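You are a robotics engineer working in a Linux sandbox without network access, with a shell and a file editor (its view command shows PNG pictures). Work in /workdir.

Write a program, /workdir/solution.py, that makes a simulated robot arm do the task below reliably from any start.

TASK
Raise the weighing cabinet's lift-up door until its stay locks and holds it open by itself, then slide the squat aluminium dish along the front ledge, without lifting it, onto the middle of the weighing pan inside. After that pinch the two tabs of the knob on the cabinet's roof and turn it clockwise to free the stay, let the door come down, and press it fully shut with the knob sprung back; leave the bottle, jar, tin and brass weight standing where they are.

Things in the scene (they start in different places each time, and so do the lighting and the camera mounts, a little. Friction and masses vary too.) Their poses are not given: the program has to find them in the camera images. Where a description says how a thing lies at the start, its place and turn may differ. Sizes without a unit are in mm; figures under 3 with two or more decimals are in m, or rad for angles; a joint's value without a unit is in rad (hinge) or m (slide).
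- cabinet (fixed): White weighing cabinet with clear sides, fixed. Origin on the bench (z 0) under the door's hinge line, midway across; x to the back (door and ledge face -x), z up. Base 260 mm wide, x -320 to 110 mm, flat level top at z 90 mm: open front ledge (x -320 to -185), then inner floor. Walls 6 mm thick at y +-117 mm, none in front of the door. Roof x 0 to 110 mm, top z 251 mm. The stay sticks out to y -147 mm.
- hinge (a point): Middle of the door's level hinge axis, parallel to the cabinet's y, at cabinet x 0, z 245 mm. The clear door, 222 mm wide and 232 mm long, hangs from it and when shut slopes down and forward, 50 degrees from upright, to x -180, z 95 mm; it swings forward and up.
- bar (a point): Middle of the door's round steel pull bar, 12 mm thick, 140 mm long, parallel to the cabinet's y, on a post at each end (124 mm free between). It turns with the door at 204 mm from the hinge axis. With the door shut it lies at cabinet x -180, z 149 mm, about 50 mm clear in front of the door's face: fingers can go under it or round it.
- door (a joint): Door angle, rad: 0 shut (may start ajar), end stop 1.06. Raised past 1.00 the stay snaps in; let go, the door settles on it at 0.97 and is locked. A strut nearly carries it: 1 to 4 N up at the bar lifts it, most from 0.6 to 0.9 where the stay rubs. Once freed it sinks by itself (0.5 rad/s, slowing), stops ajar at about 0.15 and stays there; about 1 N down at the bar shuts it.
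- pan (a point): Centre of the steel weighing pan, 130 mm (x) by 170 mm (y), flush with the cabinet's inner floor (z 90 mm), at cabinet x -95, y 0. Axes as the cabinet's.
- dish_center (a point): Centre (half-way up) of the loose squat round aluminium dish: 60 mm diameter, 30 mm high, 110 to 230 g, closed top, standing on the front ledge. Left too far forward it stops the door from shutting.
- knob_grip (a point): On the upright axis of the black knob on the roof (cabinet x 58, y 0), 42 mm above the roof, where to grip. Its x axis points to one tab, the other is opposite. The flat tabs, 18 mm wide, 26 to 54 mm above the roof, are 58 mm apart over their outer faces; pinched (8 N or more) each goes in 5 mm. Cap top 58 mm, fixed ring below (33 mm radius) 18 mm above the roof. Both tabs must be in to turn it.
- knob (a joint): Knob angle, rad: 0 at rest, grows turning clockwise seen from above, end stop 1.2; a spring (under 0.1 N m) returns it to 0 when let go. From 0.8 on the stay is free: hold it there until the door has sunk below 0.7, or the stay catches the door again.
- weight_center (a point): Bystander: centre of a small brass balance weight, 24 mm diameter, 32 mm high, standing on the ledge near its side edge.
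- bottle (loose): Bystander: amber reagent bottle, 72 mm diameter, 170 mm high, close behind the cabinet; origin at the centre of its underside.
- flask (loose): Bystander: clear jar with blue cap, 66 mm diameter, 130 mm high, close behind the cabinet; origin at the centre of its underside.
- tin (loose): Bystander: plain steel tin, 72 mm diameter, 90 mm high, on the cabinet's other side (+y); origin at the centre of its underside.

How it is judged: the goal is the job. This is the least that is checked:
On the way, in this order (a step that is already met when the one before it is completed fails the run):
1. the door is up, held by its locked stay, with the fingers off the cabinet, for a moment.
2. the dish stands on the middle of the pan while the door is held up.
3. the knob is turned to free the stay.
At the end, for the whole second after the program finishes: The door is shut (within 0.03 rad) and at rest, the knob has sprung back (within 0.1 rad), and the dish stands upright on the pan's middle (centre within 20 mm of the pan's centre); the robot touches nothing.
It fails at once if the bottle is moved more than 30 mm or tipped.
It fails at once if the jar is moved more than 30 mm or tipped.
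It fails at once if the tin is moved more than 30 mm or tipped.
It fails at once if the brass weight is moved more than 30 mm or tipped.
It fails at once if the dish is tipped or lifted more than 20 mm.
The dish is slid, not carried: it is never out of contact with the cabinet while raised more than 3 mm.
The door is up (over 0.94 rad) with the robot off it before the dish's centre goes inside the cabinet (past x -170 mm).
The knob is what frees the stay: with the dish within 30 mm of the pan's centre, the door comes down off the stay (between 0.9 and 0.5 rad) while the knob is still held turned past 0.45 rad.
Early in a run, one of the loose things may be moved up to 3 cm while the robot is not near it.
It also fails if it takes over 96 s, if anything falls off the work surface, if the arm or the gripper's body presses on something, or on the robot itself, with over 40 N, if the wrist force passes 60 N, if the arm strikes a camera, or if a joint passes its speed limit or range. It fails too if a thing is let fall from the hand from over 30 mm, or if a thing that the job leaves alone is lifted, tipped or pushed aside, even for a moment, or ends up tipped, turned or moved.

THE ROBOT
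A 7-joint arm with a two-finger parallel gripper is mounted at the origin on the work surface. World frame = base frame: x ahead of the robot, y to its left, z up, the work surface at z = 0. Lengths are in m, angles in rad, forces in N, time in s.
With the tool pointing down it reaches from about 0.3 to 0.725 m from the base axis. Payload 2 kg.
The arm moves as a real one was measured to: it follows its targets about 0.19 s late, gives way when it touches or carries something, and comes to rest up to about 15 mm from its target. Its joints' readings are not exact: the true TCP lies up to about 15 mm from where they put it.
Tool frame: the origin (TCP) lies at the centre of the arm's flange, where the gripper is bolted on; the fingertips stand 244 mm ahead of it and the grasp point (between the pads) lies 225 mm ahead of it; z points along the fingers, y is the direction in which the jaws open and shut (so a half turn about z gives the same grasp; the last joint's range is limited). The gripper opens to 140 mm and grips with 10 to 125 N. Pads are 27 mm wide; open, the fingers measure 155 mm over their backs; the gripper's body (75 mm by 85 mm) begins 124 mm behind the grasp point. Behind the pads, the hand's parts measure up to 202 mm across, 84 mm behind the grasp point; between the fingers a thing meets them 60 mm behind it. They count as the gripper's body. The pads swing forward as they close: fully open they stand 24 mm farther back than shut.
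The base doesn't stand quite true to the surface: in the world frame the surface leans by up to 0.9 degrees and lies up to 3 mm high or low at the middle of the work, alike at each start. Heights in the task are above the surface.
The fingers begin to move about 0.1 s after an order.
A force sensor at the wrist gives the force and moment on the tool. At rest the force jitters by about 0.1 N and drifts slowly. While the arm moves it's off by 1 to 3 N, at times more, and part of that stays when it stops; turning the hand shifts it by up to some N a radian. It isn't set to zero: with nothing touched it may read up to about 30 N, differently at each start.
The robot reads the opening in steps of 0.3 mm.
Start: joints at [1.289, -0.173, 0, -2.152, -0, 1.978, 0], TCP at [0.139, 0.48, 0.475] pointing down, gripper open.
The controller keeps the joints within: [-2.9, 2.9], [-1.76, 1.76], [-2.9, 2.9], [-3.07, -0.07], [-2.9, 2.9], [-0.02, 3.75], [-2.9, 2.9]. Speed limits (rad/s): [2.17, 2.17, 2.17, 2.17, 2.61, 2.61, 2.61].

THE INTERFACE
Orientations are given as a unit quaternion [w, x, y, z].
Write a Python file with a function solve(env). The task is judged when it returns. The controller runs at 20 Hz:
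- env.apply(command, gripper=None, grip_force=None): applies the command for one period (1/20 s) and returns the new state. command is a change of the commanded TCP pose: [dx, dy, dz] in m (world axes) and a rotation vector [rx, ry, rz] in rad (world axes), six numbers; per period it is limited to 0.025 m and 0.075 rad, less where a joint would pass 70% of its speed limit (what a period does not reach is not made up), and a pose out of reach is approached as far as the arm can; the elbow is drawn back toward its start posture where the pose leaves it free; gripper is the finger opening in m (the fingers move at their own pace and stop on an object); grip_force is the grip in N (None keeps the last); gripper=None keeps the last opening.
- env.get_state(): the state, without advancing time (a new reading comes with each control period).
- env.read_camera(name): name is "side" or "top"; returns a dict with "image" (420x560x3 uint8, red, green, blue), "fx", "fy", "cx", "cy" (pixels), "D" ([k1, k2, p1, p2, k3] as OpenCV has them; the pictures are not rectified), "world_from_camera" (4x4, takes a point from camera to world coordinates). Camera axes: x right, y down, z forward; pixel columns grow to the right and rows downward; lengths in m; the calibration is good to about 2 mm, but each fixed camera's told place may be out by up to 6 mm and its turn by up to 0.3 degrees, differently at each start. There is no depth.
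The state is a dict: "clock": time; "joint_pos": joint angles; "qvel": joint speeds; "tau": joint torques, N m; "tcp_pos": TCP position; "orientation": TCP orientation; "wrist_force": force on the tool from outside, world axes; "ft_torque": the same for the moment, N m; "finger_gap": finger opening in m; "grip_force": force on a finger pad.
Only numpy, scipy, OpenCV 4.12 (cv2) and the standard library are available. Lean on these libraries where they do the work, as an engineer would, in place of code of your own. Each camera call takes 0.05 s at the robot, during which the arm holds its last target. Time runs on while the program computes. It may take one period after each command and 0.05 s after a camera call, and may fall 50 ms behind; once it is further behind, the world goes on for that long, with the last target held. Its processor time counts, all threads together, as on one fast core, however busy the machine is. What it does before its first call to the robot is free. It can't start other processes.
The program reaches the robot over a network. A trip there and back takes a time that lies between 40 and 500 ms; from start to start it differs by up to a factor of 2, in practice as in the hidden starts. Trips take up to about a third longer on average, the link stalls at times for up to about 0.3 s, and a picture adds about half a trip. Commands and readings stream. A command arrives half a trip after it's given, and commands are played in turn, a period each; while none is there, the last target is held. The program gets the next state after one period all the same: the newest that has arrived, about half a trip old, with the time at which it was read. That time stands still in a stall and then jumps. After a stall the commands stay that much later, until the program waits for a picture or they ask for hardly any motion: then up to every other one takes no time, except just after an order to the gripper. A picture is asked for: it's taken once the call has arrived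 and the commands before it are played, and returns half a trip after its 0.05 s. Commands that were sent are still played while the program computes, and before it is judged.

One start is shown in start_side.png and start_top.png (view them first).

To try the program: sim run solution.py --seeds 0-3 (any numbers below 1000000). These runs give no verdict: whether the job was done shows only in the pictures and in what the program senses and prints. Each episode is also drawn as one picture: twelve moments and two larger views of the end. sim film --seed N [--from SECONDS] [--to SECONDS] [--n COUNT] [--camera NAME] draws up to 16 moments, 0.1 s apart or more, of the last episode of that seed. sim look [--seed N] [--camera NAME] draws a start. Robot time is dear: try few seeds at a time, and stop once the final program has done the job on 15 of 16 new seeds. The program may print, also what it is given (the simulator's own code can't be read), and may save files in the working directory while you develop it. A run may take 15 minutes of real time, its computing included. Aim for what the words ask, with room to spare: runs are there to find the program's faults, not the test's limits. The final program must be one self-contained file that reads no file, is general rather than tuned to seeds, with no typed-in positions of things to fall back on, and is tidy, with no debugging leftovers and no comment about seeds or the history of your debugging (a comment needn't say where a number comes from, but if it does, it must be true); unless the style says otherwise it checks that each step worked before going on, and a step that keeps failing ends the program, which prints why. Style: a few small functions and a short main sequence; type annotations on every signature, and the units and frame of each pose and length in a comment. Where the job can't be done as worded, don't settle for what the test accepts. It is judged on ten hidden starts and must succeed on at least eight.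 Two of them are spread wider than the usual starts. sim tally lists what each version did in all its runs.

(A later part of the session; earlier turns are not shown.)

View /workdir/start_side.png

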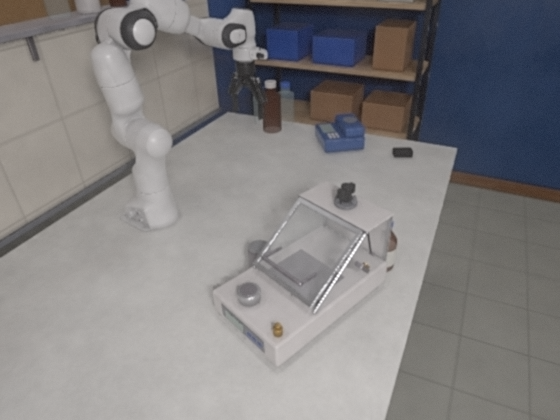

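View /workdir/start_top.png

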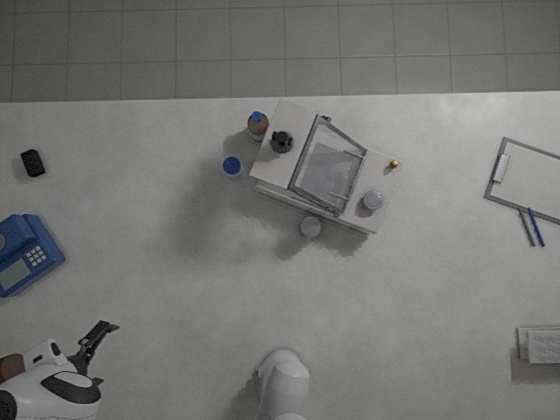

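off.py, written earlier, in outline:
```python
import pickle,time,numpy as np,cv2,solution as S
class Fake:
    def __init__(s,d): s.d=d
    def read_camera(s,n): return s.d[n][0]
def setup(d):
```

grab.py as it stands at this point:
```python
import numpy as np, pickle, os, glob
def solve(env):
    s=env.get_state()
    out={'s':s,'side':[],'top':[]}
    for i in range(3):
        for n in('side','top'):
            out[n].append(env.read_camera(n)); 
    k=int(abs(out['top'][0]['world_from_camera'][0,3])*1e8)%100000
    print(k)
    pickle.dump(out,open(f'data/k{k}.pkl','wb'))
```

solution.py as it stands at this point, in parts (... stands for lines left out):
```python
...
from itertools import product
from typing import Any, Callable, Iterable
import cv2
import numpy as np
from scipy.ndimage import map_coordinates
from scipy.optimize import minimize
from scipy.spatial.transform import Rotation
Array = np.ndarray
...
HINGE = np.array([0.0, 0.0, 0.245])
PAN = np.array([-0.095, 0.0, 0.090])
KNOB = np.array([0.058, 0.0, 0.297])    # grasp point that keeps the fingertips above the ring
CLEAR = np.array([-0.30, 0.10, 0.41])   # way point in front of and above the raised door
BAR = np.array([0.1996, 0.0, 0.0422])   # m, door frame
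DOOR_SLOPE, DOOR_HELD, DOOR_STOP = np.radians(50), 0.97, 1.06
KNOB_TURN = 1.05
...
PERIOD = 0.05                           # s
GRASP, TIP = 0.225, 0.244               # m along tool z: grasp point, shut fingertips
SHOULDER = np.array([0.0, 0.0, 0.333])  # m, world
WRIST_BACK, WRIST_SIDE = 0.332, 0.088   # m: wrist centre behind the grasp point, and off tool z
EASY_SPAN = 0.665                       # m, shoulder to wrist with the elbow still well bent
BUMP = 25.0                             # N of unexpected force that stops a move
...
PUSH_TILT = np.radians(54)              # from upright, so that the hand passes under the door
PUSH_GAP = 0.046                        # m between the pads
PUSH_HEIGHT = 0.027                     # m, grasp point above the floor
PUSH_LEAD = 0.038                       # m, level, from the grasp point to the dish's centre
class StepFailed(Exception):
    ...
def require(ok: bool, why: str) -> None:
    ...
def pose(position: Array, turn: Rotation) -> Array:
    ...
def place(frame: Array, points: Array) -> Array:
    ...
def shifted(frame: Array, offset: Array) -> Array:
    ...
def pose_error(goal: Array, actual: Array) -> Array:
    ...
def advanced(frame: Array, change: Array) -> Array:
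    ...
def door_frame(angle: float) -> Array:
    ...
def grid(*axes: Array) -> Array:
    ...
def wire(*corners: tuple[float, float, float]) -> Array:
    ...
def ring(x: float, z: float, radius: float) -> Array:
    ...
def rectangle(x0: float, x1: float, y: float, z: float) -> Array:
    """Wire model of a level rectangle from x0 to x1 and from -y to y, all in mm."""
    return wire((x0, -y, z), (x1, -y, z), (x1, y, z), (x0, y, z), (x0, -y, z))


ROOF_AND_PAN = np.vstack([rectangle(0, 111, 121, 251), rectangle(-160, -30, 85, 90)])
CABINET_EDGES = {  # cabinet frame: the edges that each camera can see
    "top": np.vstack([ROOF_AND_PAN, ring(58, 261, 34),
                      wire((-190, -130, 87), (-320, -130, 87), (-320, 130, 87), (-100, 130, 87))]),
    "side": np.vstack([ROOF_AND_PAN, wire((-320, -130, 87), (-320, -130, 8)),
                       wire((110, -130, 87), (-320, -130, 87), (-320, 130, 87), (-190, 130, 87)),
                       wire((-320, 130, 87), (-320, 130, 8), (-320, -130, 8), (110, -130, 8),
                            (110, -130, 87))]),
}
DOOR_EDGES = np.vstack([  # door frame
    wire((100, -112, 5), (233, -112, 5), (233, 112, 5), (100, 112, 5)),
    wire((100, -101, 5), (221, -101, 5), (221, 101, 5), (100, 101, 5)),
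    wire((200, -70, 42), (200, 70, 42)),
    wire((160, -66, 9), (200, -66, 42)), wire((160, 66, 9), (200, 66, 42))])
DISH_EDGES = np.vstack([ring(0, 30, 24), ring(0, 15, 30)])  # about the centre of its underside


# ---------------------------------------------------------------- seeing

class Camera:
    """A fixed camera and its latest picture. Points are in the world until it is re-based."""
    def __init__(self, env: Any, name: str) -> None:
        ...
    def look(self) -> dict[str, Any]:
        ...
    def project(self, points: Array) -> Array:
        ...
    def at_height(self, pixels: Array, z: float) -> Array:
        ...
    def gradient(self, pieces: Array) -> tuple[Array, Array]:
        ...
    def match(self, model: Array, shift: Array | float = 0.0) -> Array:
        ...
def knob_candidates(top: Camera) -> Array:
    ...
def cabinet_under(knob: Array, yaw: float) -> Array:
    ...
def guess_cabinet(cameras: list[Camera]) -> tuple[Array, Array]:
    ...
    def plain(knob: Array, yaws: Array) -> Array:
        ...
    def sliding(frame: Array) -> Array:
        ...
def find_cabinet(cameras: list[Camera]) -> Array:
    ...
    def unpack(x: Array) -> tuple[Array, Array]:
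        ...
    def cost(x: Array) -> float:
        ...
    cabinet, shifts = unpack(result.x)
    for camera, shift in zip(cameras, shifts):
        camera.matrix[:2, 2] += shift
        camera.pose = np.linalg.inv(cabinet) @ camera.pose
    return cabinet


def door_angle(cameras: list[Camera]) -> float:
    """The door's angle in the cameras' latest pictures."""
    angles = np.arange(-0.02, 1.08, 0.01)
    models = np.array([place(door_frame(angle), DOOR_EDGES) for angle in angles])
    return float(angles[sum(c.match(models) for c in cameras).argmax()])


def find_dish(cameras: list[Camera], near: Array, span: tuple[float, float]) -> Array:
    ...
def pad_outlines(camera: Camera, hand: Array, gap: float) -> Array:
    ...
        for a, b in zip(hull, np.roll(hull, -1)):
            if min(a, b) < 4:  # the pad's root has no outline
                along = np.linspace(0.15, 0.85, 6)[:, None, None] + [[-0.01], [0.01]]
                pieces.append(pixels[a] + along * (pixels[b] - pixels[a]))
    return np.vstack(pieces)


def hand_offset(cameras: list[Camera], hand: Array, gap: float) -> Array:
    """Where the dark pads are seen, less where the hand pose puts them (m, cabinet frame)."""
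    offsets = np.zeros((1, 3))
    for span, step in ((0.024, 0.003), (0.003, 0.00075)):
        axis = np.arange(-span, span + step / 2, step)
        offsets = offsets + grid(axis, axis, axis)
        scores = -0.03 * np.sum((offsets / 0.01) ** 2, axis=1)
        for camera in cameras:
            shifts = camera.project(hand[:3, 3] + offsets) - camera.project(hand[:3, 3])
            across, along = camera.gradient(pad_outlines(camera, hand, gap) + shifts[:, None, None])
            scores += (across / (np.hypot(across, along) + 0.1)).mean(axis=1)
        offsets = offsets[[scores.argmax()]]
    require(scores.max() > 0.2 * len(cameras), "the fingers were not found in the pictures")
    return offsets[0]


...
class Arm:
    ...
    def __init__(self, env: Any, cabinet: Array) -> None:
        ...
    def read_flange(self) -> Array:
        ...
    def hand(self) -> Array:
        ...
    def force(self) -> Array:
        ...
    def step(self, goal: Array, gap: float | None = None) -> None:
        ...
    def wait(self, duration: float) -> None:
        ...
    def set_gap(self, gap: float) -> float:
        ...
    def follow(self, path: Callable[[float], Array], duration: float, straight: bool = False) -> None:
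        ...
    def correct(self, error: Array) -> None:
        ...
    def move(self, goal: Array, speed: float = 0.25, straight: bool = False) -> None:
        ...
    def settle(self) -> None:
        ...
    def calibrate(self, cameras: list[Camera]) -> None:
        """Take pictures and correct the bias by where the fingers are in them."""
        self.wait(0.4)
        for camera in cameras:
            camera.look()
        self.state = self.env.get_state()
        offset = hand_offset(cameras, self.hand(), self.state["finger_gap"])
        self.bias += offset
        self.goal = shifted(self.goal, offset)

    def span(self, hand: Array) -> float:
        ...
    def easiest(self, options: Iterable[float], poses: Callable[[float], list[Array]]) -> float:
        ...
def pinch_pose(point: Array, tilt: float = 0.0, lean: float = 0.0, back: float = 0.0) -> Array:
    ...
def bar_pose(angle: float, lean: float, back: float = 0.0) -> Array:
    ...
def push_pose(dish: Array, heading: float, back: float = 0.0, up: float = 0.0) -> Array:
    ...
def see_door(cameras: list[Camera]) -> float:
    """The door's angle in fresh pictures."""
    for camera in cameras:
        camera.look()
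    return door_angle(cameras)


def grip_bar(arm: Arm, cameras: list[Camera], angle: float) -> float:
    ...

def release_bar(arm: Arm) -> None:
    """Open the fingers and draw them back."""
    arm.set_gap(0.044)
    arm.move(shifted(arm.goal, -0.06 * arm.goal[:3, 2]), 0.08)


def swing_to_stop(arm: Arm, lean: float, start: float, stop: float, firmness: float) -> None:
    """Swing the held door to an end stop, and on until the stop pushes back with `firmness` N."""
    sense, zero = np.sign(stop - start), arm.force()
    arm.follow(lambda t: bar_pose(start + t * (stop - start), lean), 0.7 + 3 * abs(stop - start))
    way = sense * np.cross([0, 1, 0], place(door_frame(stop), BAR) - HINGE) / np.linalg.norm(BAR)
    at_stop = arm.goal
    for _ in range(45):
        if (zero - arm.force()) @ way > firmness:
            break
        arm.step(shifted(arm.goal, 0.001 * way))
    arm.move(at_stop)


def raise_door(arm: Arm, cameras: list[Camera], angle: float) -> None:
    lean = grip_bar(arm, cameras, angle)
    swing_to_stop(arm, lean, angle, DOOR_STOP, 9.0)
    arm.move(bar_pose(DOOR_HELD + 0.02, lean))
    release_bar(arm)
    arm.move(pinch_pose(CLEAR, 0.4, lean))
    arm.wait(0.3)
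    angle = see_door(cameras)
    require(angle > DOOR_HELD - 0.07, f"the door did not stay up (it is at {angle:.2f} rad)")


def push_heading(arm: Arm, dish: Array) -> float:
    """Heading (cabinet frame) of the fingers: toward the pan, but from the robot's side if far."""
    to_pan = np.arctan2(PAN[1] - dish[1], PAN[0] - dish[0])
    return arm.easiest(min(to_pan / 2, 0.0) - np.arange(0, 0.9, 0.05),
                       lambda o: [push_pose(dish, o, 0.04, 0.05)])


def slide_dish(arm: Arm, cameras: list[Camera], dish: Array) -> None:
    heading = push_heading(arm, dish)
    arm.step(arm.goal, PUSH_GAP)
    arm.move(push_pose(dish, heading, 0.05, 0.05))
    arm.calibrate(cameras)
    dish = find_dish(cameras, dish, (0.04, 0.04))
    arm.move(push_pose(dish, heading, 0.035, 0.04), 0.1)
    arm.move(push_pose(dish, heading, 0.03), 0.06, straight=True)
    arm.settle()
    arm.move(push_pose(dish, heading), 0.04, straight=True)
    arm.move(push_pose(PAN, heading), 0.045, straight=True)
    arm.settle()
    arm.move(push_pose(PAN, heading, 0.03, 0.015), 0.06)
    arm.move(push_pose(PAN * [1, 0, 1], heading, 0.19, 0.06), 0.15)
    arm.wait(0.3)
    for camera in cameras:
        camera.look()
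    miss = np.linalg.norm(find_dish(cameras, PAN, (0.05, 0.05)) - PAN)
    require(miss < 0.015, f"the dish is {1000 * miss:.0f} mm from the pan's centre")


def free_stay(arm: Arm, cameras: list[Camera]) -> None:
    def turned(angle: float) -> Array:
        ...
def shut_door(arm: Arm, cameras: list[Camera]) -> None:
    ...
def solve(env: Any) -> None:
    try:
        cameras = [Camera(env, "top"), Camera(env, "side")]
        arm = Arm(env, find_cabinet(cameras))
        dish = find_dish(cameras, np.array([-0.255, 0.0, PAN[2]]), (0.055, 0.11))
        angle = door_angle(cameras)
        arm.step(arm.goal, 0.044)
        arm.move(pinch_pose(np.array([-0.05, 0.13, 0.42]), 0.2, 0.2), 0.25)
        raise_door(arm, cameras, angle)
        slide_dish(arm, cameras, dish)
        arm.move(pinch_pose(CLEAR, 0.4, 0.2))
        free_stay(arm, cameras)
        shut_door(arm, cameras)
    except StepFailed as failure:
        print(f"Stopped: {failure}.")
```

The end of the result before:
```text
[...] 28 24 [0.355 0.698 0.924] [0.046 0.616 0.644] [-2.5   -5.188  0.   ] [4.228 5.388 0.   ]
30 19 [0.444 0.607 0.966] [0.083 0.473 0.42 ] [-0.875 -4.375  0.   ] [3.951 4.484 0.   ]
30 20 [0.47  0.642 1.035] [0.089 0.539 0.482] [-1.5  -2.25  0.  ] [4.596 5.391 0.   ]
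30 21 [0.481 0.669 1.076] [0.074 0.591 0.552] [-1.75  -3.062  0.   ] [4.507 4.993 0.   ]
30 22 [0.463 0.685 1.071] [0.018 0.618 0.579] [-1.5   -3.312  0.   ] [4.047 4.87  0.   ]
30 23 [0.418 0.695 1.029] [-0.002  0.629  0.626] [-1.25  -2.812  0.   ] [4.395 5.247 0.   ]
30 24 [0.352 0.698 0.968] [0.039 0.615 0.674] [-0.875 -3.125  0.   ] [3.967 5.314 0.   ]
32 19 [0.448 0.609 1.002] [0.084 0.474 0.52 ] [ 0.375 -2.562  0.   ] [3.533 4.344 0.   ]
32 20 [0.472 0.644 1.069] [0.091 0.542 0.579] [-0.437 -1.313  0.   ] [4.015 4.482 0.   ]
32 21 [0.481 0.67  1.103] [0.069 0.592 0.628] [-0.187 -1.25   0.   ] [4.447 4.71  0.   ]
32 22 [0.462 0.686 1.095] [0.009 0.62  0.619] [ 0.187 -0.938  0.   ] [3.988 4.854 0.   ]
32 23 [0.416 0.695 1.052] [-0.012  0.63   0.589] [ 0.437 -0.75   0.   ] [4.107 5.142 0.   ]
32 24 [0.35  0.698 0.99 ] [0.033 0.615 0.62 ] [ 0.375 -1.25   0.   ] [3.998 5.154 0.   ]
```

```bash
cd /workdir; sed -i 's/ring(0, 30, 24), ring(0, 15, 30)/ring(0, 30, 21.5), ring(0, 15, 30)/' solution.py
cat > wrap.py <<'E'

import pickle as _pk, os as _os
_solve=solve
class _Rec:
    def __init__(s,e): s.e=e;s.log=[];s.pics=[];s.ev=[];s.arm=None
    def get_state(s): return s.e.get_state()
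    def apply(s,c,gripper=None,grip_force=None):
        st=s.e.apply(c,gripper=gripper,grip_force=grip_force)
        a=s.arm
        if a is not None: s.log.append((st,a.goal.copy(),a.hand(),a.trim.copy(),a.force()))
        return st
    def read_camera(s,n):
        r=s.e.read_camera(n);s.pics.append((n,r,s.e.get_state()));return r
def solve(env):
    r=_Rec(env);g=globals();np.set_printoptions(suppress=True,precision=4,linewidth=200)
    def hook(o,n,show):
        f=getattr(o,n) if not isinstance(o,dict) else o[n]
        def w(*a,**k):
            try: v=f(*a,**k)
            except StepFailed as e: print('%.1f'%env.get_state()['clock'],n,'FAILED',e);raise
            if n=='__init__': r.arm=a[0];print('cab',a[2][:3,3],a[2][:3,2],'yaw %.2f'%np.arctan2(a[2][1,0],a[2][0,0]))
            r.ev.append((n,len(r.pics),len(r.log),v,[x for x in a if isinstance(x,(np.ndarray,float))]))
            if show: print('%.1f'%env.get_state()['clock'],n,'' if v is None else np.round(v,4))
            return v
        if isinstance(o,dict): o[n]=w
        else: setattr(o,n,w)
    for n in('door_angle','find_dish','hand_offset','raise_door','slide_dish','free_stay','shut_door','swing_to_stop'):
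        if n in g: hook(g,n,1)
    hook(Arm,'__init__',0);hook(Arm,'set_gap',0);hook(Arm,'easiest',0);hook(Arm,'settle',0)
    try: _solve(r)
    finally:
        print('gaps',[round(e[3]*1000,1) for e in r.ev if e[0]=='set_gap'],'opts',[round(float(e[3]),2) for e in r.ev if e[0]=='easiest'])
        q=np.array([l[0]['joint_pos'] for l in r.log]);print('q',q.min(0).round(2),q.max(0).round(2))
        k=int(abs(r.pics[0][1]['world_from_camera'][0,3])*1e8)%100000;print('KEY',k)
        _pk.dump((r.log,r.pics,r.ev),open(f'data/k{k}.pkl','wb'))
E
cat > go.sh <<'E'
cd /workdir; cat solution.py wrap.py > dev.py; sim run dev.py --seeds $1 | tee run.log
python3 - <<'P'
import re,os
for s,k in re.findall(r'seed (\d+):.*?KEY (\d+)',open('run.log').read(),re.S): os.rename(f'data/k{k}.pkl',f'data/r{s}.pkl')
P
E
bash go.sh 3,12
```

```text
seed 3: ran (41.67 s, 1.77 s of it while the program computed)
  peaks (forces smoothed over 0.04 s; joint_speed as a share of its limit): {'wrist_N': 11.21, 'joint_speed': 0.58}
  printed:
    cab [ 0.6488 -0.1045  0.0027] [-0.0017 -0.0077  1.    ] yaw 1.34
    2.0 find_dish [-0.251  0.045  0.09 ]
    2.0 door_angle 0.11
    7.0 hand_offset [0.0045 0.0007 0.0075]
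    15.7 swing_to_stop 
    18.9 door_angle 1.01
    18.9 raise_door 
    22.4 hand_offset [-0.0015 -0.0015  0.0007]
    22.5 find_dish [-0.25   0.044  0.09 ]
    32.9 find_dish [-0.092 -0.001  0.09 ]
    32.9 slide_dish 
    37.8 hand_offset [-0.0053  0.0045 -0.0045]
    40.3 free_stay FAILED the knob's tabs did not go in (gap 44 mm)
    Stopped: the knob's tabs did not go in (gap 44 mm).
    gaps [10.4, 43.9, 43.9] opts [0.15, -0.29, 0.05]
    q [-1.24 -0.77 -0.7  -2.43 -0.14  1.35 -0.73] [ 1.29  0.87  0.51 -1.12  0.78  1.98  0.96]
    KEY 82916
seed 12: ran (41.22 s, 2.14 s of it while the program computed)
  peaks (forces smoothed over 0.04 s; joint_speed as a share of its limit): {'wrist_N': 11.87, 'joint_speed': 0.5}
  printed:
    cab [ 0.5234  0.0288 -0.0002] [-0.009  -0.0139  0.9999] yaw 1.07
    2.3 find_dish [-0.244 -0.005  0.09 ]
    2.3 door_angle 0.02
    7.1 hand_offset [0.0075 0.0112 0.003 ]
    15.8 swing_to_stop 
    19.0 door_angle 1.02
    19.0 raise_door 
    22.3 hand_offset [ 0.0015 -0.0075 -0.    ]
    22.4 find_dish [-0.245 -0.004  0.09 ]
    32.4 find_dish [-0.093  0.001  0.09 ]
    32.4 slide_dish 
    37.2 hand_offset [-0.0068  0.0045 -0.0023]
    39.8 free_stay FAILED the knob's tabs did not go in (gap 44 mm)
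    Stopped: the knob's tabs did not go in (gap 44 mm).
    gaps [10.1, 43.9, 43.9] opts [0.15, 0.0, 0.0]
    q [-1.15 -0.89 -0.99 -2.64 -0.12  1.59 -0.56] [ 1.29  0.34  0.6  -1.74  1.    2.39  0.72]
    KEY 30399
seed 3 drawn, picture: /workdir/pics/film_22_3.png
seed 12 drawn, picture: /workdir/pics/film_22_12.png
2 run
```

```bash
cd /workdir; cat > rev.py <<'E'
import sys
from off import *
def replay(s):
    log,pics,ev=pickle.load(open(f'data/r{s}.pkl','rb'))
    last=lambda k:{n:[[p[1] for p in pics[:k] if p[0]==n][-1]] for n in('top','side')}
    e,c,T=setup(last([x for x in ev if x[0]=='__init__'][0][1]))
    for n,k,i,v,a in ev:
        if n in('door_angle','find_dish','hand_offset'):
            e.d=last(k);[x.look() for x in c];yield n,v,a,c,e.d
if __name__=='__main__':
  for s in sys.argv[1:]:
    ims=[]
    for n,v,a,c,d in replay(s):
        if n=='door_angle': ims.append(np.hstack([tile(x,d,[S.place(S.door_frame(v),S.DOOR_EDGES)],S.place(S.door_frame(v),np.array([.15,0,0])),75,2) for x in c]))
        if n=='find_dish': ims.append(np.hstack([tile(x,d,[S.DISH_EDGES+v],v,50,3) for x in c]))
        if n=='hand_offset': ims.append(np.hstack([tile(x,d,[S.pad_outlines(x,S.shifted(a[0],v),a[1])],a[0][:3,3],50,3) for x in c]))
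    ims+=[ims[0]*0]*2;cv2.imwrite(f'pics/rev{s}.png',np.vstack([np.hstack(ims[i*3:i*3+3]) for i in range(len(ims)//3)]))
E
cat > tr.py <<'E'
import sys,pickle,numpy as np,solution as S
np.set_printoptions(suppress=True,precision=1,linewidth=200,floatmode='fixed',sign=' ')
log,pics,ev=pickle.load(open(f'data/r{sys.argv[1]}.pkl','rb'));t0,t1,k=map(float,sys.argv[2:5]);f0=None
for st,g,h,tr,f in log[::int(k)]:
    if t0<=st['clock']<=t1:
        if f0 is None:f0=f
        e=S.pose_error(h,g);p=h[:3,3]-S.HINGE
        print('%.2f'%st['clock'],g[:3,3]*1000,'err',e[:3]*1000,np.degrees(e[3:]),'trim',tr[:3]*1000,'F',f-f0,'gap %.1f'%(st['finger_gap']*1000),'a %.3f r %.0f'%(np.arctan2(-p[0],-p[2])-1.081,1000*np.hypot(p[0],p[2])))
E
python3 rev.py 3 12; python3 tr.py 3 7 41 5
```

View /workdir/pics/rev3.png

View /workdir/pics/film_22_12.png

```text
7.21 [-226.1   12.2  240.3] err [-1.3 -5.1 -2.0] [-1.2  0.1  0.2] trim [ 0.8  1.7  0.1] F [ 0.0  0.0  0.0] gap 43.9 a 0.460 r 227
7.46 [-217.8    9.4  224.2] err [-8.1 -1.4 13.3] [-1.0  0.0  0.5] trim [ 1.5  3.6  0.2] F [-0.0  0.3 -0.1] gap 43.9 a 0.457 r 226
7.70 [-206.2    5.6  201.8] err [-12.1   3.0  26.4] [-0.4 -0.4  1.1] trim [ 1.0  4.2 -0.2] F [-0.6  0.1  0.4] gap 43.9 a 0.413 r 219
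7.96 [-195.4    2.0  180.9] err [-12.7   2.7  26.3] [-0.4 -0.4  1.0] trim [ 0.7  5.0 -0.5] F [-0.1  0.5  0.6] gap 43.9 a 0.310 r 211
8.21 [-189.7    0.1  169.7] err [-5.6  2.1 15.1] [-0.2 -0.6  0.8] trim [ 0.1  5.4 -0.9] F [-0.0 -0.0 -0.6] gap 43.9 a 0.191 r 204
8.46 [-189.5    0.0  169.4] err [ 2.6  1.6  1.2] [-0.2 -0.7  0.8] trim [ 0.1  5.4 -0.9] F [-0.3 -0.6 -0.3] gap 43.9 a 0.111 r 201
8.71 [-189.5    0.0  169.4] err [ 3.5  1.9 -1.8] [-0.3 -0.8  1.0] trim [-0.9  4.9 -0.4] F [ 0.7 -0.2  0.0] gap 43.9 a 0.095 r 202
8.96 [-189.5    0.0  169.4] err [ 2.2  1.7 -2.1] [-0.4 -0.8  1.0] trim [-2.1  4.1  0.5] F [ 0.4 -0.0 -0.5] gap 43.9 a 0.096 r 203
9.21 [-189.5    0.0  169.4] err [ 1.1  0.5 -1.3] [-0.3 -0.5  0.6] trim [-2.6  3.7  1.2] F [ 0.5 -0.3 -0.0] gap 43.9 a 0.102 r 204
9.46 [-189.5    0.0  169.4] err [ 0.3 -0.5  0.1] [-0.1 -0.2  0.2] trim [-2.6  3.7  1.2] F [ 0.2  0.2  0.1] gap 31.9 a 0.110 r 204
9.71 [-189.5    0.0  169.4] err [ 2.2 -0.8  0.9] [ 0.2 -0.2 -0.1] trim [-2.6  3.7  1.2] F [ 1.0 -0.2 -0.0] gap 10.4 a 0.110 r 202
9.96 [-189.5    0.0  169.5] err [ 2.2 -0.8  0.8] [ 0.1 -0.3 -0.2] trim [-2.6  3.7  1.2] F [ 1.1 -0.5 -0.1] gap 10.4 a 0.110 r 202
10.21 [-190.9    0.0  173.0] err [ 3.6 -0.8 -2.8] [ 0.1 -0.8 -0.2] trim [-2.6  3.7  1.2] F [ 1.3 -0.6 -0.5] gap 10.4 a 0.110 r 202
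10.46 [-193.8    0.0  181.1] err [ 6.0 -0.9 -9.9] [ 0.2 -1.7 -0.2] trim [-2.6  3.7  1.2] F [ 1.2 -0.5 -1.2] gap 10.4 a 0.115 r 202
10.71 [-197.3    0.0  193.2] err [  7.4  -0.9 -16.4] [ 0.2 -2.3 -0.2] trim [-2.6  3.7  1.2] F [ 1.4 -0.7 -1.7] gap 10.4 a 0.145 r 202
10.96 [-200.7    0.0  208.6] err [  7.5  -0.9 -22.2] [ 0.1 -2.7 -0.2] trim [-2.6  3.7  1.2] F [ 1.3 -1.3 -1.6] gap 10.4 a 0.195 r 202
11.21 [-203.2    0.0  226.5] err [  6.3  -0.9 -27.6] [ 0.1 -3.0 -0.3] trim [-2.6  3.7  1.2] F [ 1.8 -2.0 -3.2] gap 10.4 a 0.259 r 202
11.46 [-204.0    0.0  246.1] err [  3.6  -1.0 -31.0] [-0.1 -3.3 -0.4] trim [-2.6  3.7  1.2] F [ 2.5 -1.5 -3.1] gap 10.4 a 0.342 r 203
11.71 [-202.9    0.0  266.4] err [  0.1  -1.1 -33.5] [-0.3 -3.3 -0.5] trim [-2.6  3.7  1.2] F [ 1.6 -0.7 -2.4] gap 10.4 a 0.430 r 203
11.95 [-199.8    0.0  286.5] err [ -3.8  -1.2 -35.7] [-0.4 -3.1 -0.6] trim [-2.6  3.7  1.2] F [ 1.8 -0.7 -2.5] gap 10.4 a 0.518 r 204
12.20 [-194.9    0.0  305.3] err [ -7.6  -1.3 -33.6] [-0.4 -2.8 -0.6] trim [-2.6  3.7  1.2] F [ 0.7 -0.2 -3.0] gap 10.4 a 0.621 r 204
12.46 [-189.0    0.0  321.9] err [-10.8  -1.4 -31.1] [-0.4 -2.4 -0.7] trim [-2.6  3.7  1.2] F [ 0.2 -0.2 -2.1] gap 10.4 a 0.715 r 205
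12.71 [-182.7    0.0  335.7] err [-13.0  -1.6 -27.4] [-0.4 -1.9 -0.7] trim [-2.6  3.7  1.2] F [-0.5  0.3 -2.3] gap 10.4 a 0.803 r 206
12.95 [-177.1    0.0  346.2] err [-13.6  -1.7 -22.4] [-0.4 -1.3 -0.7] trim [-2.6  3.7  1.2] F [ 0.1 -0.8 -2.9] gap 10.4 a 0.881 r 206
13.21 [-173.2    0.0  352.8] err [-12.7  -1.8 -17.0] [-0.4 -0.6 -0.7] trim [-2.6  3.7  1.2] F [-0.8  0.1 -2.5] gap 10.4 a 0.944 r 207
13.46 [-171.7    0.0  355.1] err [-10.4  -1.9 -11.1] [-0.5  0.2 -0.7] trim [-2.6  3.7  1.2] F [-1.5 -0.1 -1.8] gap 10.4 a 0.988 r 207
13.71 [-169.0    0.0  359.3] err [-10.9  -1.9 -10.9] [-0.5  0.8 -0.7] trim [-2.6  3.7  1.2] F [-0.9  0.0 -1.4] gap 10.4 a 1.011 r 208
13.96 [-166.3    0.0  363.5] err [-12.1  -2.0 -12.3] [-0.5  0.9 -0.8] trim [-2.6  3.7  1.2] F [-1.4 -0.1 -2.2] gap 10.4 a 1.027 r 208
14.21 [-163.6    0.0  367.8] err [-12.7  -2.0 -12.5] [-0.5  0.9 -0.8] trim [-2.6  3.7  1.2] F [-1.4  0.9 -1.4] gap 10.4 a 1.049 r 208
14.46 [-160.9    0.0  372.0] err [-12.8  -2.0 -12.2] [-0.5  0.9 -0.8] trim [-2.6  3.7  1.2] F [-2.0 -0.0 -1.5] gap 10.4 a 1.074 r 208
14.71 [-158.2    0.0  376.2] err [-12.8  -2.0 -11.9] [-0.5  0.9 -0.8] trim [-2.6  3.7  1.2] F [-2.0  0.6 -1.9] gap 10.4 a 1.099 r 209
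14.96 [-155.5    0.0  380.4] err [-14.8  -2.0 -15.0] [-0.4  1.1 -0.8] trim [-2.6  3.7  1.2] F [-2.7 -0.6 -4.8] gap 10.4 a 1.105 r 209
15.21 [-152.8    0.0  384.6] err [-17.3  -2.0 -18.9] [-0.4  1.3 -0.8] trim [-2.6  3.7  1.2] F [-3.7 -2.0 -7.0] gap 10.4 a 1.107 r 209
15.46 [-159.1    0.0  374.8] err [-10.7  -2.0  -8.8] [-0.3  1.6 -0.9] trim [-2.6  3.7  1.2] F [-4.5 -3.1 -9.7] gap 10.4 a 1.109 r 209
15.71 [-171.2    0.0  356.0] err [ 0.7 -1.9  9.4] [-0.2  1.7 -0.9] trim [-2.6  3.7  1.2] F [-1.3 -2.7 -4.2] gap 10.4 a 1.105 r 209
15.95 [-174.3    0.0  350.8] err [ 1.8 -1.7 11.5] [-0.0  2.3 -1.1] trim [-2.6  3.7  1.2] F [ 0.8 -3.7 -0.9] gap 10.4 a 1.087 r 209
16.21 [-178.8    0.0  343.2] err [ 3.1 -1.7 13.7] [ 0.2  2.9 -1.3] trim [-2.6  3.7  1.2] F [ 0.7 -2.9 -0.0] gap 10.4 a 1.057 r 208
16.46 [-179.0    0.0  342.8] err [-0.1 -1.6  7.9] [ 0.1  1.9 -1.3] trim [-2.6  3.7  1.2] F [-0.2 -2.2  0.7] gap 11.1 a 1.023 r 208
16.71 [-179.0    0.0  342.8] err [-3.7  1.4  1.9] [ 0.6  1.6 -1.4] trim [-2.6  3.7  1.2] F [ 0.3 -0.4  0.3] gap 43.9 a 0.990 r 208
16.95 [-179.0    0.0  342.8] err [-3.7  1.5  1.8] [ 0.6  1.6 -1.4] trim [-2.6  3.7  1.2] F [ 0.8 -0.6  0.6] gap 43.9 a 0.989 r 208
17.21 [-181.7    2.3  358.0] err [ -1.1  -0.9 -13.3] [ 0.6  1.6 -1.4] trim [-2.6  3.7  1.2] F [ 0.6 -0.7  0.6] gap 43.9 a 0.989 r 208
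17.46 [-186.6    6.6  386.1] err [  2.0  -6.1 -35.6] [ 0.3  1.7 -1.5] trim [-2.6  3.7  1.2] F [ 0.0 -0.5 -1.0] gap 43.9 a 1.009 r 213
17.71 [-189.3    9.0  401.3] err [ -0.7  -3.1 -23.1] [ 0.1  1.7 -1.5] trim [-2.6  3.7  1.2] F [-0.7 -1.0  0.2] gap 43.9 a 1.101 r 232
17.96 [-237.1   48.3  405.0] err [ 43.0 -38.4  -5.5] [-0.1  7.4 -1.6] trim [-2.6  3.7  1.2] F [ 1.4  0.2  0.4] gap 43.9 a 1.162 r 248
18.20 [-297.4   97.9  409.8] err [ 66.4 -57.6 -10.7] [ 1.0 10.0 -1.4] trim [-2.6  3.7  1.2] F [-0.4 -3.9  0.2] gap 43.9 a 1.078 r 278
18.46 [-300.0  100.0  410.0] err [-6.5  3.6 -5.6] [ 0.9  3.2 -2.3] trim [-2.6  3.7  1.2] F [-2.9  3.7  0.7] gap 43.9 a 0.969 r 345
19.05 [-300.1   99.9  409.0] err [-3.0  4.2 -0.8] [-0.2  1.8 -0.6] trim [-2.6  3.7  1.2] F [ 0.5 -0.3 -0.0] gap 45.5 a 0.984 r 344
19.31 [-301.6   98.6  398.8] err [-1.7  5.3  8.4] [-2.5  3.5  2.7] trim [-2.6  3.7  1.2] F [ 0.3 -0.0  0.9] gap 46.1 a 0.981 r 344
19.56 [-304.5   96.2  379.3] err [-0.1  7.6 18.8] [-5.0  5.6  6.4] trim [-2.6  3.7  1.2] F [-0.2 -1.0 -0.5] gap 46.1 a 0.956 r 341
19.81 [-308.3   93.0  352.9] err [  0.7  10.2  24.3] [-6.5  7.0  9.0] trim [-2.6  3.7  1.2] F [-0.1 -1.5  1.1] gap 46.1 a 0.896 r 335
20.06 [-312.8   89.2  321.9] err [  1.6  11.3  28.2] [-7.6  7.9 10.8] trim [-2.6  3.7  1.2] F [ 0.7  0.7  0.2] gap 46.1 a 0.816 r 328
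20.31 [-317.7   85.1  288.5] err [  2.0  11.6  29.9] [-8.3  8.3 11.7] trim [-2.6  3.7  1.2] F [-0.4 -0.7 -0.6] gap 46.1 a 0.718 r 324
20.56 [-322.5   81.0  255.1] err [  1.6  11.2  28.8] [-8.3  8.5 11.8] trim [-2.6  3.7  1.2] F [-0.6  1.1  1.9] gap 46.1 a 0.611 r 323
20.81 [-327.0   77.2  224.1] err [  2.8  13.6  26.7] [-7.5  7.7 11.3] trim [-2.6  3.7  1.2] F [-1.4  0.9 -1.5] gap 46.1 a 0.508 r 324
21.06 [-330.9   74.0  197.7] err [  3.1  16.2  25.0] [-6.1  6.4 10.4] trim [-2.6  3.7  1.2] F [ 0.8  0.8 -1.0] gap 46.1 a 0.422 r 328
21.30 [-333.7   71.6  178.2] err [  0.1  13.3  18.5] [-4.5  5.4  8.0] trim [-2.6  3.7  1.2] F [ 1.1  0.9 -1.0] gap 46.1 a 0.346 r 337
21.56 [-335.2   70.3  168.0] err [-1.0 11.6  9.2] [-2.4  3.8  5.0] trim [-2.6  3.7  1.2] F [ 1.4  0.5  0.0] gap 46.1 a 0.291 r 343
21.80 [-335.3   70.2  167.0] err [-1.6 10.3  0.1] [ 0.1  2.0  1.5] trim [-2.6  3.7  1.2] F [ 0.7  0.4 -0.4] gap 46.1 a 0.263 r 346
22.54 [-336.8   68.7  167.7] err [ 0.7  4.7  5.0] [-0.1  0.6  0.0] trim [-2.6  3.7  1.2] F [ 0.9  1.0 -0.1] gap 46.1 a 0.278 r 344
22.79 [-328.4   66.8  162.4] err [-7.3  6.0 10.4] [-0.2  0.5 -0.1] trim [-2.6  3.7  1.2] F [ 0.8  0.1  0.2] gap 46.1 a 0.278 r 343
23.04 [-319.9   64.9  157.0] err [-9.9  3.3  9.6] [-0.3  0.3 -0.3] trim [-1.9  3.4  1.3] F [-0.1 -0.0 -0.5] gap 46.1 a 0.256 r 339
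23.29 [-318.4   64.4  143.8] err [-1.6 -0.3 13.9] [-0.2 -0.0 -0.3] trim [-0.5  3.2  1.4] F [ 1.3  0.5 -0.6] gap 46.1 a 0.223 r 332
23.54 [-315.8   63.7  122.4] err [-1.2  0.2 25.2] [ 0.2  0.1 -0.7] trim [-1.1  3.8  1.3] F [ 0.4  0.3 -0.3] gap 46.1 a 0.192 r 332
23.79 [-315.2   63.5  117.0] err [  1.5   2.5  13.0] [ 0.9  0.2 -1.1] trim [-1.5  3.7  1.3] F [ 0.9  0.7 -0.6] gap 46.1 a 0.138 r 334
24.04 [-315.2   63.5  117.0] err [ 3.2  3.1  5.0] [ 1.0 -0.0 -1.0] trim [-1.8  3.4  0.9] F [ 0.4  0.8 -0.4] gap 46.1 a 0.114 r 335
24.29 [-315.2   63.5  117.0] err [ 2.6  3.2  6.0] [ 0.8  0.0 -0.9] trim [-3.1  2.0 -1.7] F [ 0.8  0.9 -0.1] gap 46.1 a 0.118 r 336
24.54 [-315.2   63.5  117.0] err [ 3.0  3.7  4.7] [ 0.7  0.1 -0.7] trim [-4.3  0.5 -4.1] F [ 0.4  1.0  0.2] gap 46.1 a 0.114 r 336
24.79 [-315.2   63.5  117.0] err [ 4.0  4.1  1.2] [ 0.5 -0.0 -0.3] trim [-5.9 -1.4 -5.3] F [ 0.0  0.6 -0.4] gap 46.1 a 0.103 r 336
25.04 [-315.2   63.5  117.0] err [ 2.6  2.5 -0.7] [ 0.2  0.0 -0.1] trim [-7.4 -2.8 -5.3] F [ 1.1  1.1 -0.6] gap 46.1 a 0.099 r 338
25.29 [-314.8   63.4  117.0] err [ 0.2  0.4 -1.3] [-0.1  0.2 -0.0] trim [-7.9 -3.4 -4.8] F [ 1.1  0.6 -0.6] gap 46.1 a 0.100 r 340
25.54 [-305.0   60.4  117.0] err [-10.3   1.8  -1.2] [-0.4  0.2  0.1] trim [-7.8 -3.0 -4.2] F [ 0.2  0.8 -0.5] gap 46.1 a 0.101 r 341
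25.78 [-291.5   56.4  117.0] err [-18.3   1.3   0.9] [-0.8  0.0  0.4] trim [-7.5 -2.0 -4.2] F [ 0.8  1.2 -0.1] gap 46.1 a 0.100 r 335
26.04 [-286.3   54.9  117.0] err [-12.3  -3.4  -2.4] [-1.2 -0.3  0.5] trim [-6.7  0.6 -3.9] F [ 0.8  0.7 -1.7] gap 46.1 a 0.078 r 326
26.29 [-283.4   54.0  117.0] err [-9.0 -2.4 -4.3] [-0.9 -0.4  0.6] trim [-6.1  3.0 -2.1] F [ 0.1  0.9 -0.5] gap 46.1 a 0.065 r 321
26.54 [-276.7   52.1  117.0] err [-13.5   0.9  -3.4] [-0.8 -0.1  0.5] trim [-5.6  4.6 -0.4] F [ 0.0  0.2 -1.0] gap 46.1 a 0.064 r 319
26.79 [-266.8   49.3  117.0] err [-16.7   4.6  -2.6] [-0.6  0.1  0.6] trim [-5.5  5.1  0.9] F [-0.3  0.7 -0.9] gap 46.1 a 0.058 r 312
27.04 [-254.5   45.8  117.0] err [-19.7   7.5  -1.8] [-0.5  0.2  0.8] trim [-5.6  4.6  1.9] F [-0.1 -0.2 -1.1] gap 46.1 a 0.048 r 303
27.29 [-240.4   41.8  117.0] err [-22.5   9.6  -1.6] [-0.5  0.4  1.2] trim [-5.9  3.5  2.6] F [ 0.6  1.2 -1.5] gap 46.1 a 0.032 r 293
27.54 [-225.0   37.4  117.0] err [-24.2   9.2  -1.2] [-0.6  0.5  1.4] trim [-6.3  2.3  3.2] F [ 0.2  0.6 -1.4] gap 46.1 a 0.011 r 281
27.79 [-208.9   32.9  117.0] err [-24.4   7.9  -0.7] [-0.8  0.5  1.5] trim [-6.4  1.7  3.6] F [ 0.0  0.1 -1.0] gap 46.1 a -0.014 r 266
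28.04 [-192.9   28.3  117.0] err [-24.5   7.0  -0.3] [-1.0  0.5  1.6] trim [-6.5  1.5  3.8] F [-0.2  0.1 -1.3] gap 46.1 a -0.043 r 252
28.29 [-177.4   24.0  117.0] err [-23.9   6.5  -0.0] [-1.1  0.5  1.7] trim [-6.4  1.6  3.8] F [-0.7  0.4 -1.9] gap 46.1 a -0.077 r 239
28.54 [-163.3   19.9  117.0] err [-22.4   6.2   0.1] [-1.2  0.5  1.8] trim [-6.4  1.7  3.8] F [ 0.8  0.7 -1.1] gap 46.1 a -0.113 r 226
28.79 [-151.0   16.4  117.0] err [-20.4   6.0   0.1] [-1.2  0.5  1.8] trim [-6.4  1.7  3.8] F [ 0.0  0.7 -1.1] gap 46.1 a -0.151 r 214
29.04 [-141.2   13.6  117.0] err [-17.8   5.5   0.2] [-1.2  0.5  1.8] trim [-6.5  1.6  3.7] F [-0.1  0.2 -0.8] gap 46.1 a -0.188 r 204
29.29 [-134.5   11.7  117.0] err [-14.6   4.8   0.2] [-1.2  0.5  1.8] trim [-6.5  1.3  3.6] F [ 0.4  0.8 -0.5] gap 46.1 a -0.219 r 196
29.54 [-131.5   10.9  117.0] err [-10.7   3.7   0.3] [-1.2  0.5  1.8] trim [-6.6  1.1  3.5] F [ 0.5  0.6 -0.7] gap 46.1 a -0.242 r 191
29.79 [-131.4   10.9  117.0] err [-7.4  2.8  0.5] [-1.2  0.4  1.8] trim [-6.6  1.1  3.5] F [ 0.5  0.3 -0.8] gap 46.1 a -0.253 r 189
30.03 [-131.4   10.9  117.0] err [-6.9  2.5  0.8] [-1.2  0.3  1.8] trim [-4.7  0.4  3.3] F [ 0.2  0.7 -0.3] gap 46.1 a -0.254 r 188
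30.28 [-131.4   10.9  117.0] err [-5.6  1.8  1.0] [-1.1  0.2  1.5] trim [-1.9 -0.6  2.9] F [-0.1  0.8 -0.2] gap 46.1 a -0.258 r 187
30.54 [-131.4   10.9  117.0] err [-1.9  0.1  1.0] [-0.7 -0.0  0.8] trim [-0.3 -1.0  2.5] F [-0.1  0.8 -1.2] gap 46.1 a -0.271 r 184
30.79 [-140.0   13.5  121.5] err [ 9.2 -3.2 -3.4] [-0.3 -0.1  0.3] trim [-0.3 -1.0  2.5] F [ 0.3  0.6 -0.5] gap 46.1 a -0.280 r 182
31.04 [-157.6   18.7  130.7] err [ 19.5  -7.7 -11.5] [-0.2  0.4 -0.3] trim [-0.3 -1.0  2.5] F [ 1.2  0.6 -0.2] gap 46.1 a -0.249 r 187
31.29 [-167.9   21.8  134.3] err [12.6 -7.8 -9.3] [-0.3  1.2 -1.3] trim [-0.3 -1.0  2.5] F [ 0.8  1.2 -0.1] gap 46.1 a -0.168 r 196
31.54 [-206.2   33.2  145.5] err [ 40.0 -16.0 -14.4] [-0.3  1.0 -1.6] trim [-0.3 -1.0  2.5] F [ 2.0  0.9 -0.9] gap 46.1 a -0.111 r 201
31.79 [-257.5   48.6  160.6] err [ 58.2 -20.0 -14.8] [-0.4  0.8 -1.9] trim [-0.3 -1.0  2.5] F [ 0.3 -0.5 -1.1] gap 46.1 a 0.028 r 223
32.03 [-300.1   61.3  173.1] err [ 48.1 -13.6  -6.7] [-0.6  1.0 -2.1] trim [-0.3 -1.0  2.5] F [-0.3  1.4  0.0] gap 46.1 a 0.187 r 264
32.29 [-313.5   65.3  177.0] err [18.3 -4.2  2.2] [-0.8  1.0 -2.2] trim [-0.3 -1.0  2.5] F [-0.8  1.0 -0.9] gap 46.1 a 0.271 r 302
32.98 [-313.5   65.3  177.0] err [ 1.8 -2.0  4.0] [-0.9  0.9 -2.2] trim [-0.3 -1.0  2.5] F [-0.5  0.5 -0.5] gap 46.1 a 0.287 r 318
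33.23 [-313.1   66.1  182.6] err [ 1.4 -4.0 -3.1] [ 0.7 -0.2 -3.9] trim [-0.3 -1.0  2.5] F [ 0.4  0.8 -0.3] gap 46.1 a 0.283 r 318
33.48 [-312.2   68.4  198.0] err [  1.9  -6.3 -13.9] [ 4.1 -2.4 -7.9] trim [-0.3 -1.0  2.5] F [-0.7  0.3 -1.2] gap 46.1 a 0.296 r 316
33.73 [-310.9   71.8  220.9] err [  1.7  -9.8 -23.3] [  6.3  -4.4 -10.8] trim [-0.3 -1.0  2.5] F [ 1.5 -0.4 -1.7] gap 46.1 a 0.338 r 313
33.98 [-309.3   76.0  249.2] err [  0.7 -11.9 -29.6] [  7.7  -5.9 -12.9] trim [-0.3 -1.0  2.5] F [-0.2  0.3 -1.6] gap 46.1 a 0.408 r 310
34.22 [-307.5   80.7  280.6] err [ -0.2 -13.0 -31.5] [  8.4  -6.7 -14.1] trim [-0.3 -1.0  2.5] F [-0.6 -0.6 -0.7] gap 46.1 a 0.503 r 308
34.48 [-305.6   85.5  312.8] err [ -0.3 -14.8 -32.0] [  8.5  -6.9 -14.5] trim [-0.3 -1.0  2.5] F [-0.6  1.3 -0.9] gap 46.1 a 0.606 r 308
34.73 [-303.8   90.1  343.8] err [ -1.2 -16.5 -29.6] [  8.0  -6.7 -14.1] trim [-0.3 -1.0  2.5] F [ 0.9  0.0 -0.6] gap 46.1 a 0.713 r 313
34.98 [-302.2   94.2  371.1] err [ -2.6 -18.0 -23.7] [  7.1  -6.3 -13.1] trim [-0.3 -1.0  2.5] F [ 0.7 -1.3  1.1] gap 46.1 a 0.814 r 322
35.23 [-301.0   97.4  392.7] err [  1.1 -14.1 -14.9] [  5.9  -5.4 -10.1] trim [-0.3 -1.0  2.5] F [-0.2  0.1  0.0] gap 46.1 a 0.907 r 328
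35.48 [-300.2   99.5  406.4] err [  4.7 -10.9  -6.5] [ 4.3 -3.8 -6.8] trim [-0.3 -1.0  2.5] F [ 1.0  0.2  0.6] gap 46.1 a 0.972 r 334
35.73 [-300.0  100.0  410.0] err [ 3.2 -6.2  1.9] [ 2.0 -1.4 -3.2] trim [-0.3 -1.0  2.5] F [ 0.4 -1.5  1.2] gap 46.1 a 1.002 r 341
35.98 [-273.5   92.8  406.1] err [-25.3   5.3   8.4] [ 0.5 -1.8 -1.8] trim [-0.3 -1.0  2.5] F [ 0.5  0.5  0.6] gap 87.2 a 1.006 r 343
36.23 [-207.2   74.9  396.2] err [-69.2  11.8  13.3] [-1.4 -5.0 -1.0] trim [-0.3 -1.0  2.5] F [-0.0  0.1  0.7] gap 90.1 a 1.027 r 322
36.48 [-121.0   51.5  383.5] err [-85.3  11.6  18.1] [-2.1 -7.3 -0.5] trim [-0.3 -1.0  2.5] F [-1.7 -0.0 -0.1] gap 90.1 a 1.139 r 259
36.73 [-34.8  28.1 370.7] err [-81.5  16.7  18.6] [-1.7 -7.2 -0.4] trim [-0.3 -1.0  2.5] F [ 1.6  1.2  0.4] gap 90.1 a 1.382 r 185
36.98 [  31.5   10.2  360.9] err [-59.2  25.6  13.3] [-0.7 -4.7 -0.5] trim [-0.3 -1.0  2.5] F [ 0.5  0.3  0.5] gap 90.1 a 1.849 r 132
37.23 [  58.0    3.0  356.9] err [-20.8  15.4   6.7] [-1.1 -1.7 -0.3] trim [-0.3 -1.0  2.5] F [ 2.2 -1.1 -0.2] gap 90.1 a -3.919 r 124
37.48 [  58.0    3.0  356.9] err [ 7.2  3.1 -0.7] [-0.5 -0.4 -0.3] trim [-0.3 -1.0  2.5] F [ 1.0 -1.3  0.2] gap 90.1 a -3.692 r 129
37.94 [  52.9    7.3  350.7] err [-1.3 -3.3  1.9] [-0.7  0.4 -1.2] trim [ 0.0 -0.1  2.4] F [ 0.6 -0.1  0.0] gap 90.1 a -3.775 r 119
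38.19 [  54.4    5.2  335.4] err [-3.1 -1.4 16.1] [-1.4  0.7 -1.3] trim [ 0.5  1.5  2.2] F [ 0.4  0.1 -0.2] gap 90.1 a -3.774 r 118
38.44 [  56.4    2.3  314.0] err [-5.5  1.3 26.7] [-1.6  1.1 -1.3] trim [ 1.7  2.8  2.1] F [ 0.9  0.3  0.3] gap 90.1 a -3.734 r 108
38.69 [  57.8    0.2  298.7] err [-4.7  5.5 20.1] [-0.4  1.3 -1.3] trim [ 2.9  2.6  2.3] F [-0.6 -0.5  0.5] gap 90.1 a -3.598 r 91
38.94 [  58.0    0.0  297.0] err [-2.4  5.8  5.3] [ 0.7  1.4 -1.3] trim [ 3.2  2.3  2.4] F [-0.4  0.5  0.4] gap 90.1 a -3.452 r 80
39.19 [  58.0    0.0  297.0] err [-1.3  5.4  1.6] [ 0.9  1.4 -1.5] trim [ 3.4  1.3  2.1] F [ 0.3 -0.6  0.4] gap 90.1 a -3.409 r 78
39.44 [  58.0    0.0  297.0] err [-0.5  4.3  0.9] [ 0.8  1.2 -1.7] trim [ 3.9 -1.0  1.6] F [ 0.8 -0.2  0.3] gap 90.1 a -3.395 r 78
39.68 [  58.0    0.0  297.0] err [ 0.1  1.0  0.9] [ 0.4  0.7 -1.2] trim [ 3.9 -1.8  1.4] F [ 1.0  0.1  0.5] gap 90.1 a -3.390 r 79
39.94 [  58.0    0.0  297.0] err [-0.2 -1.0  0.7] [ 0.2  0.3 -0.7] trim [ 3.9 -1.8  1.4] F [-2.3  0.5  2.8] gap 49.3 a -3.392 r 78
40.19 [  58.0    0.0  297.0] err [-3.5 -1.2  2.7] [ 0.0  0.4 -0.8] trim [ 3.9 -1.8  1.4] F [-1.0  1.2  2.6] gap 43.9 a -3.439 r 77
```

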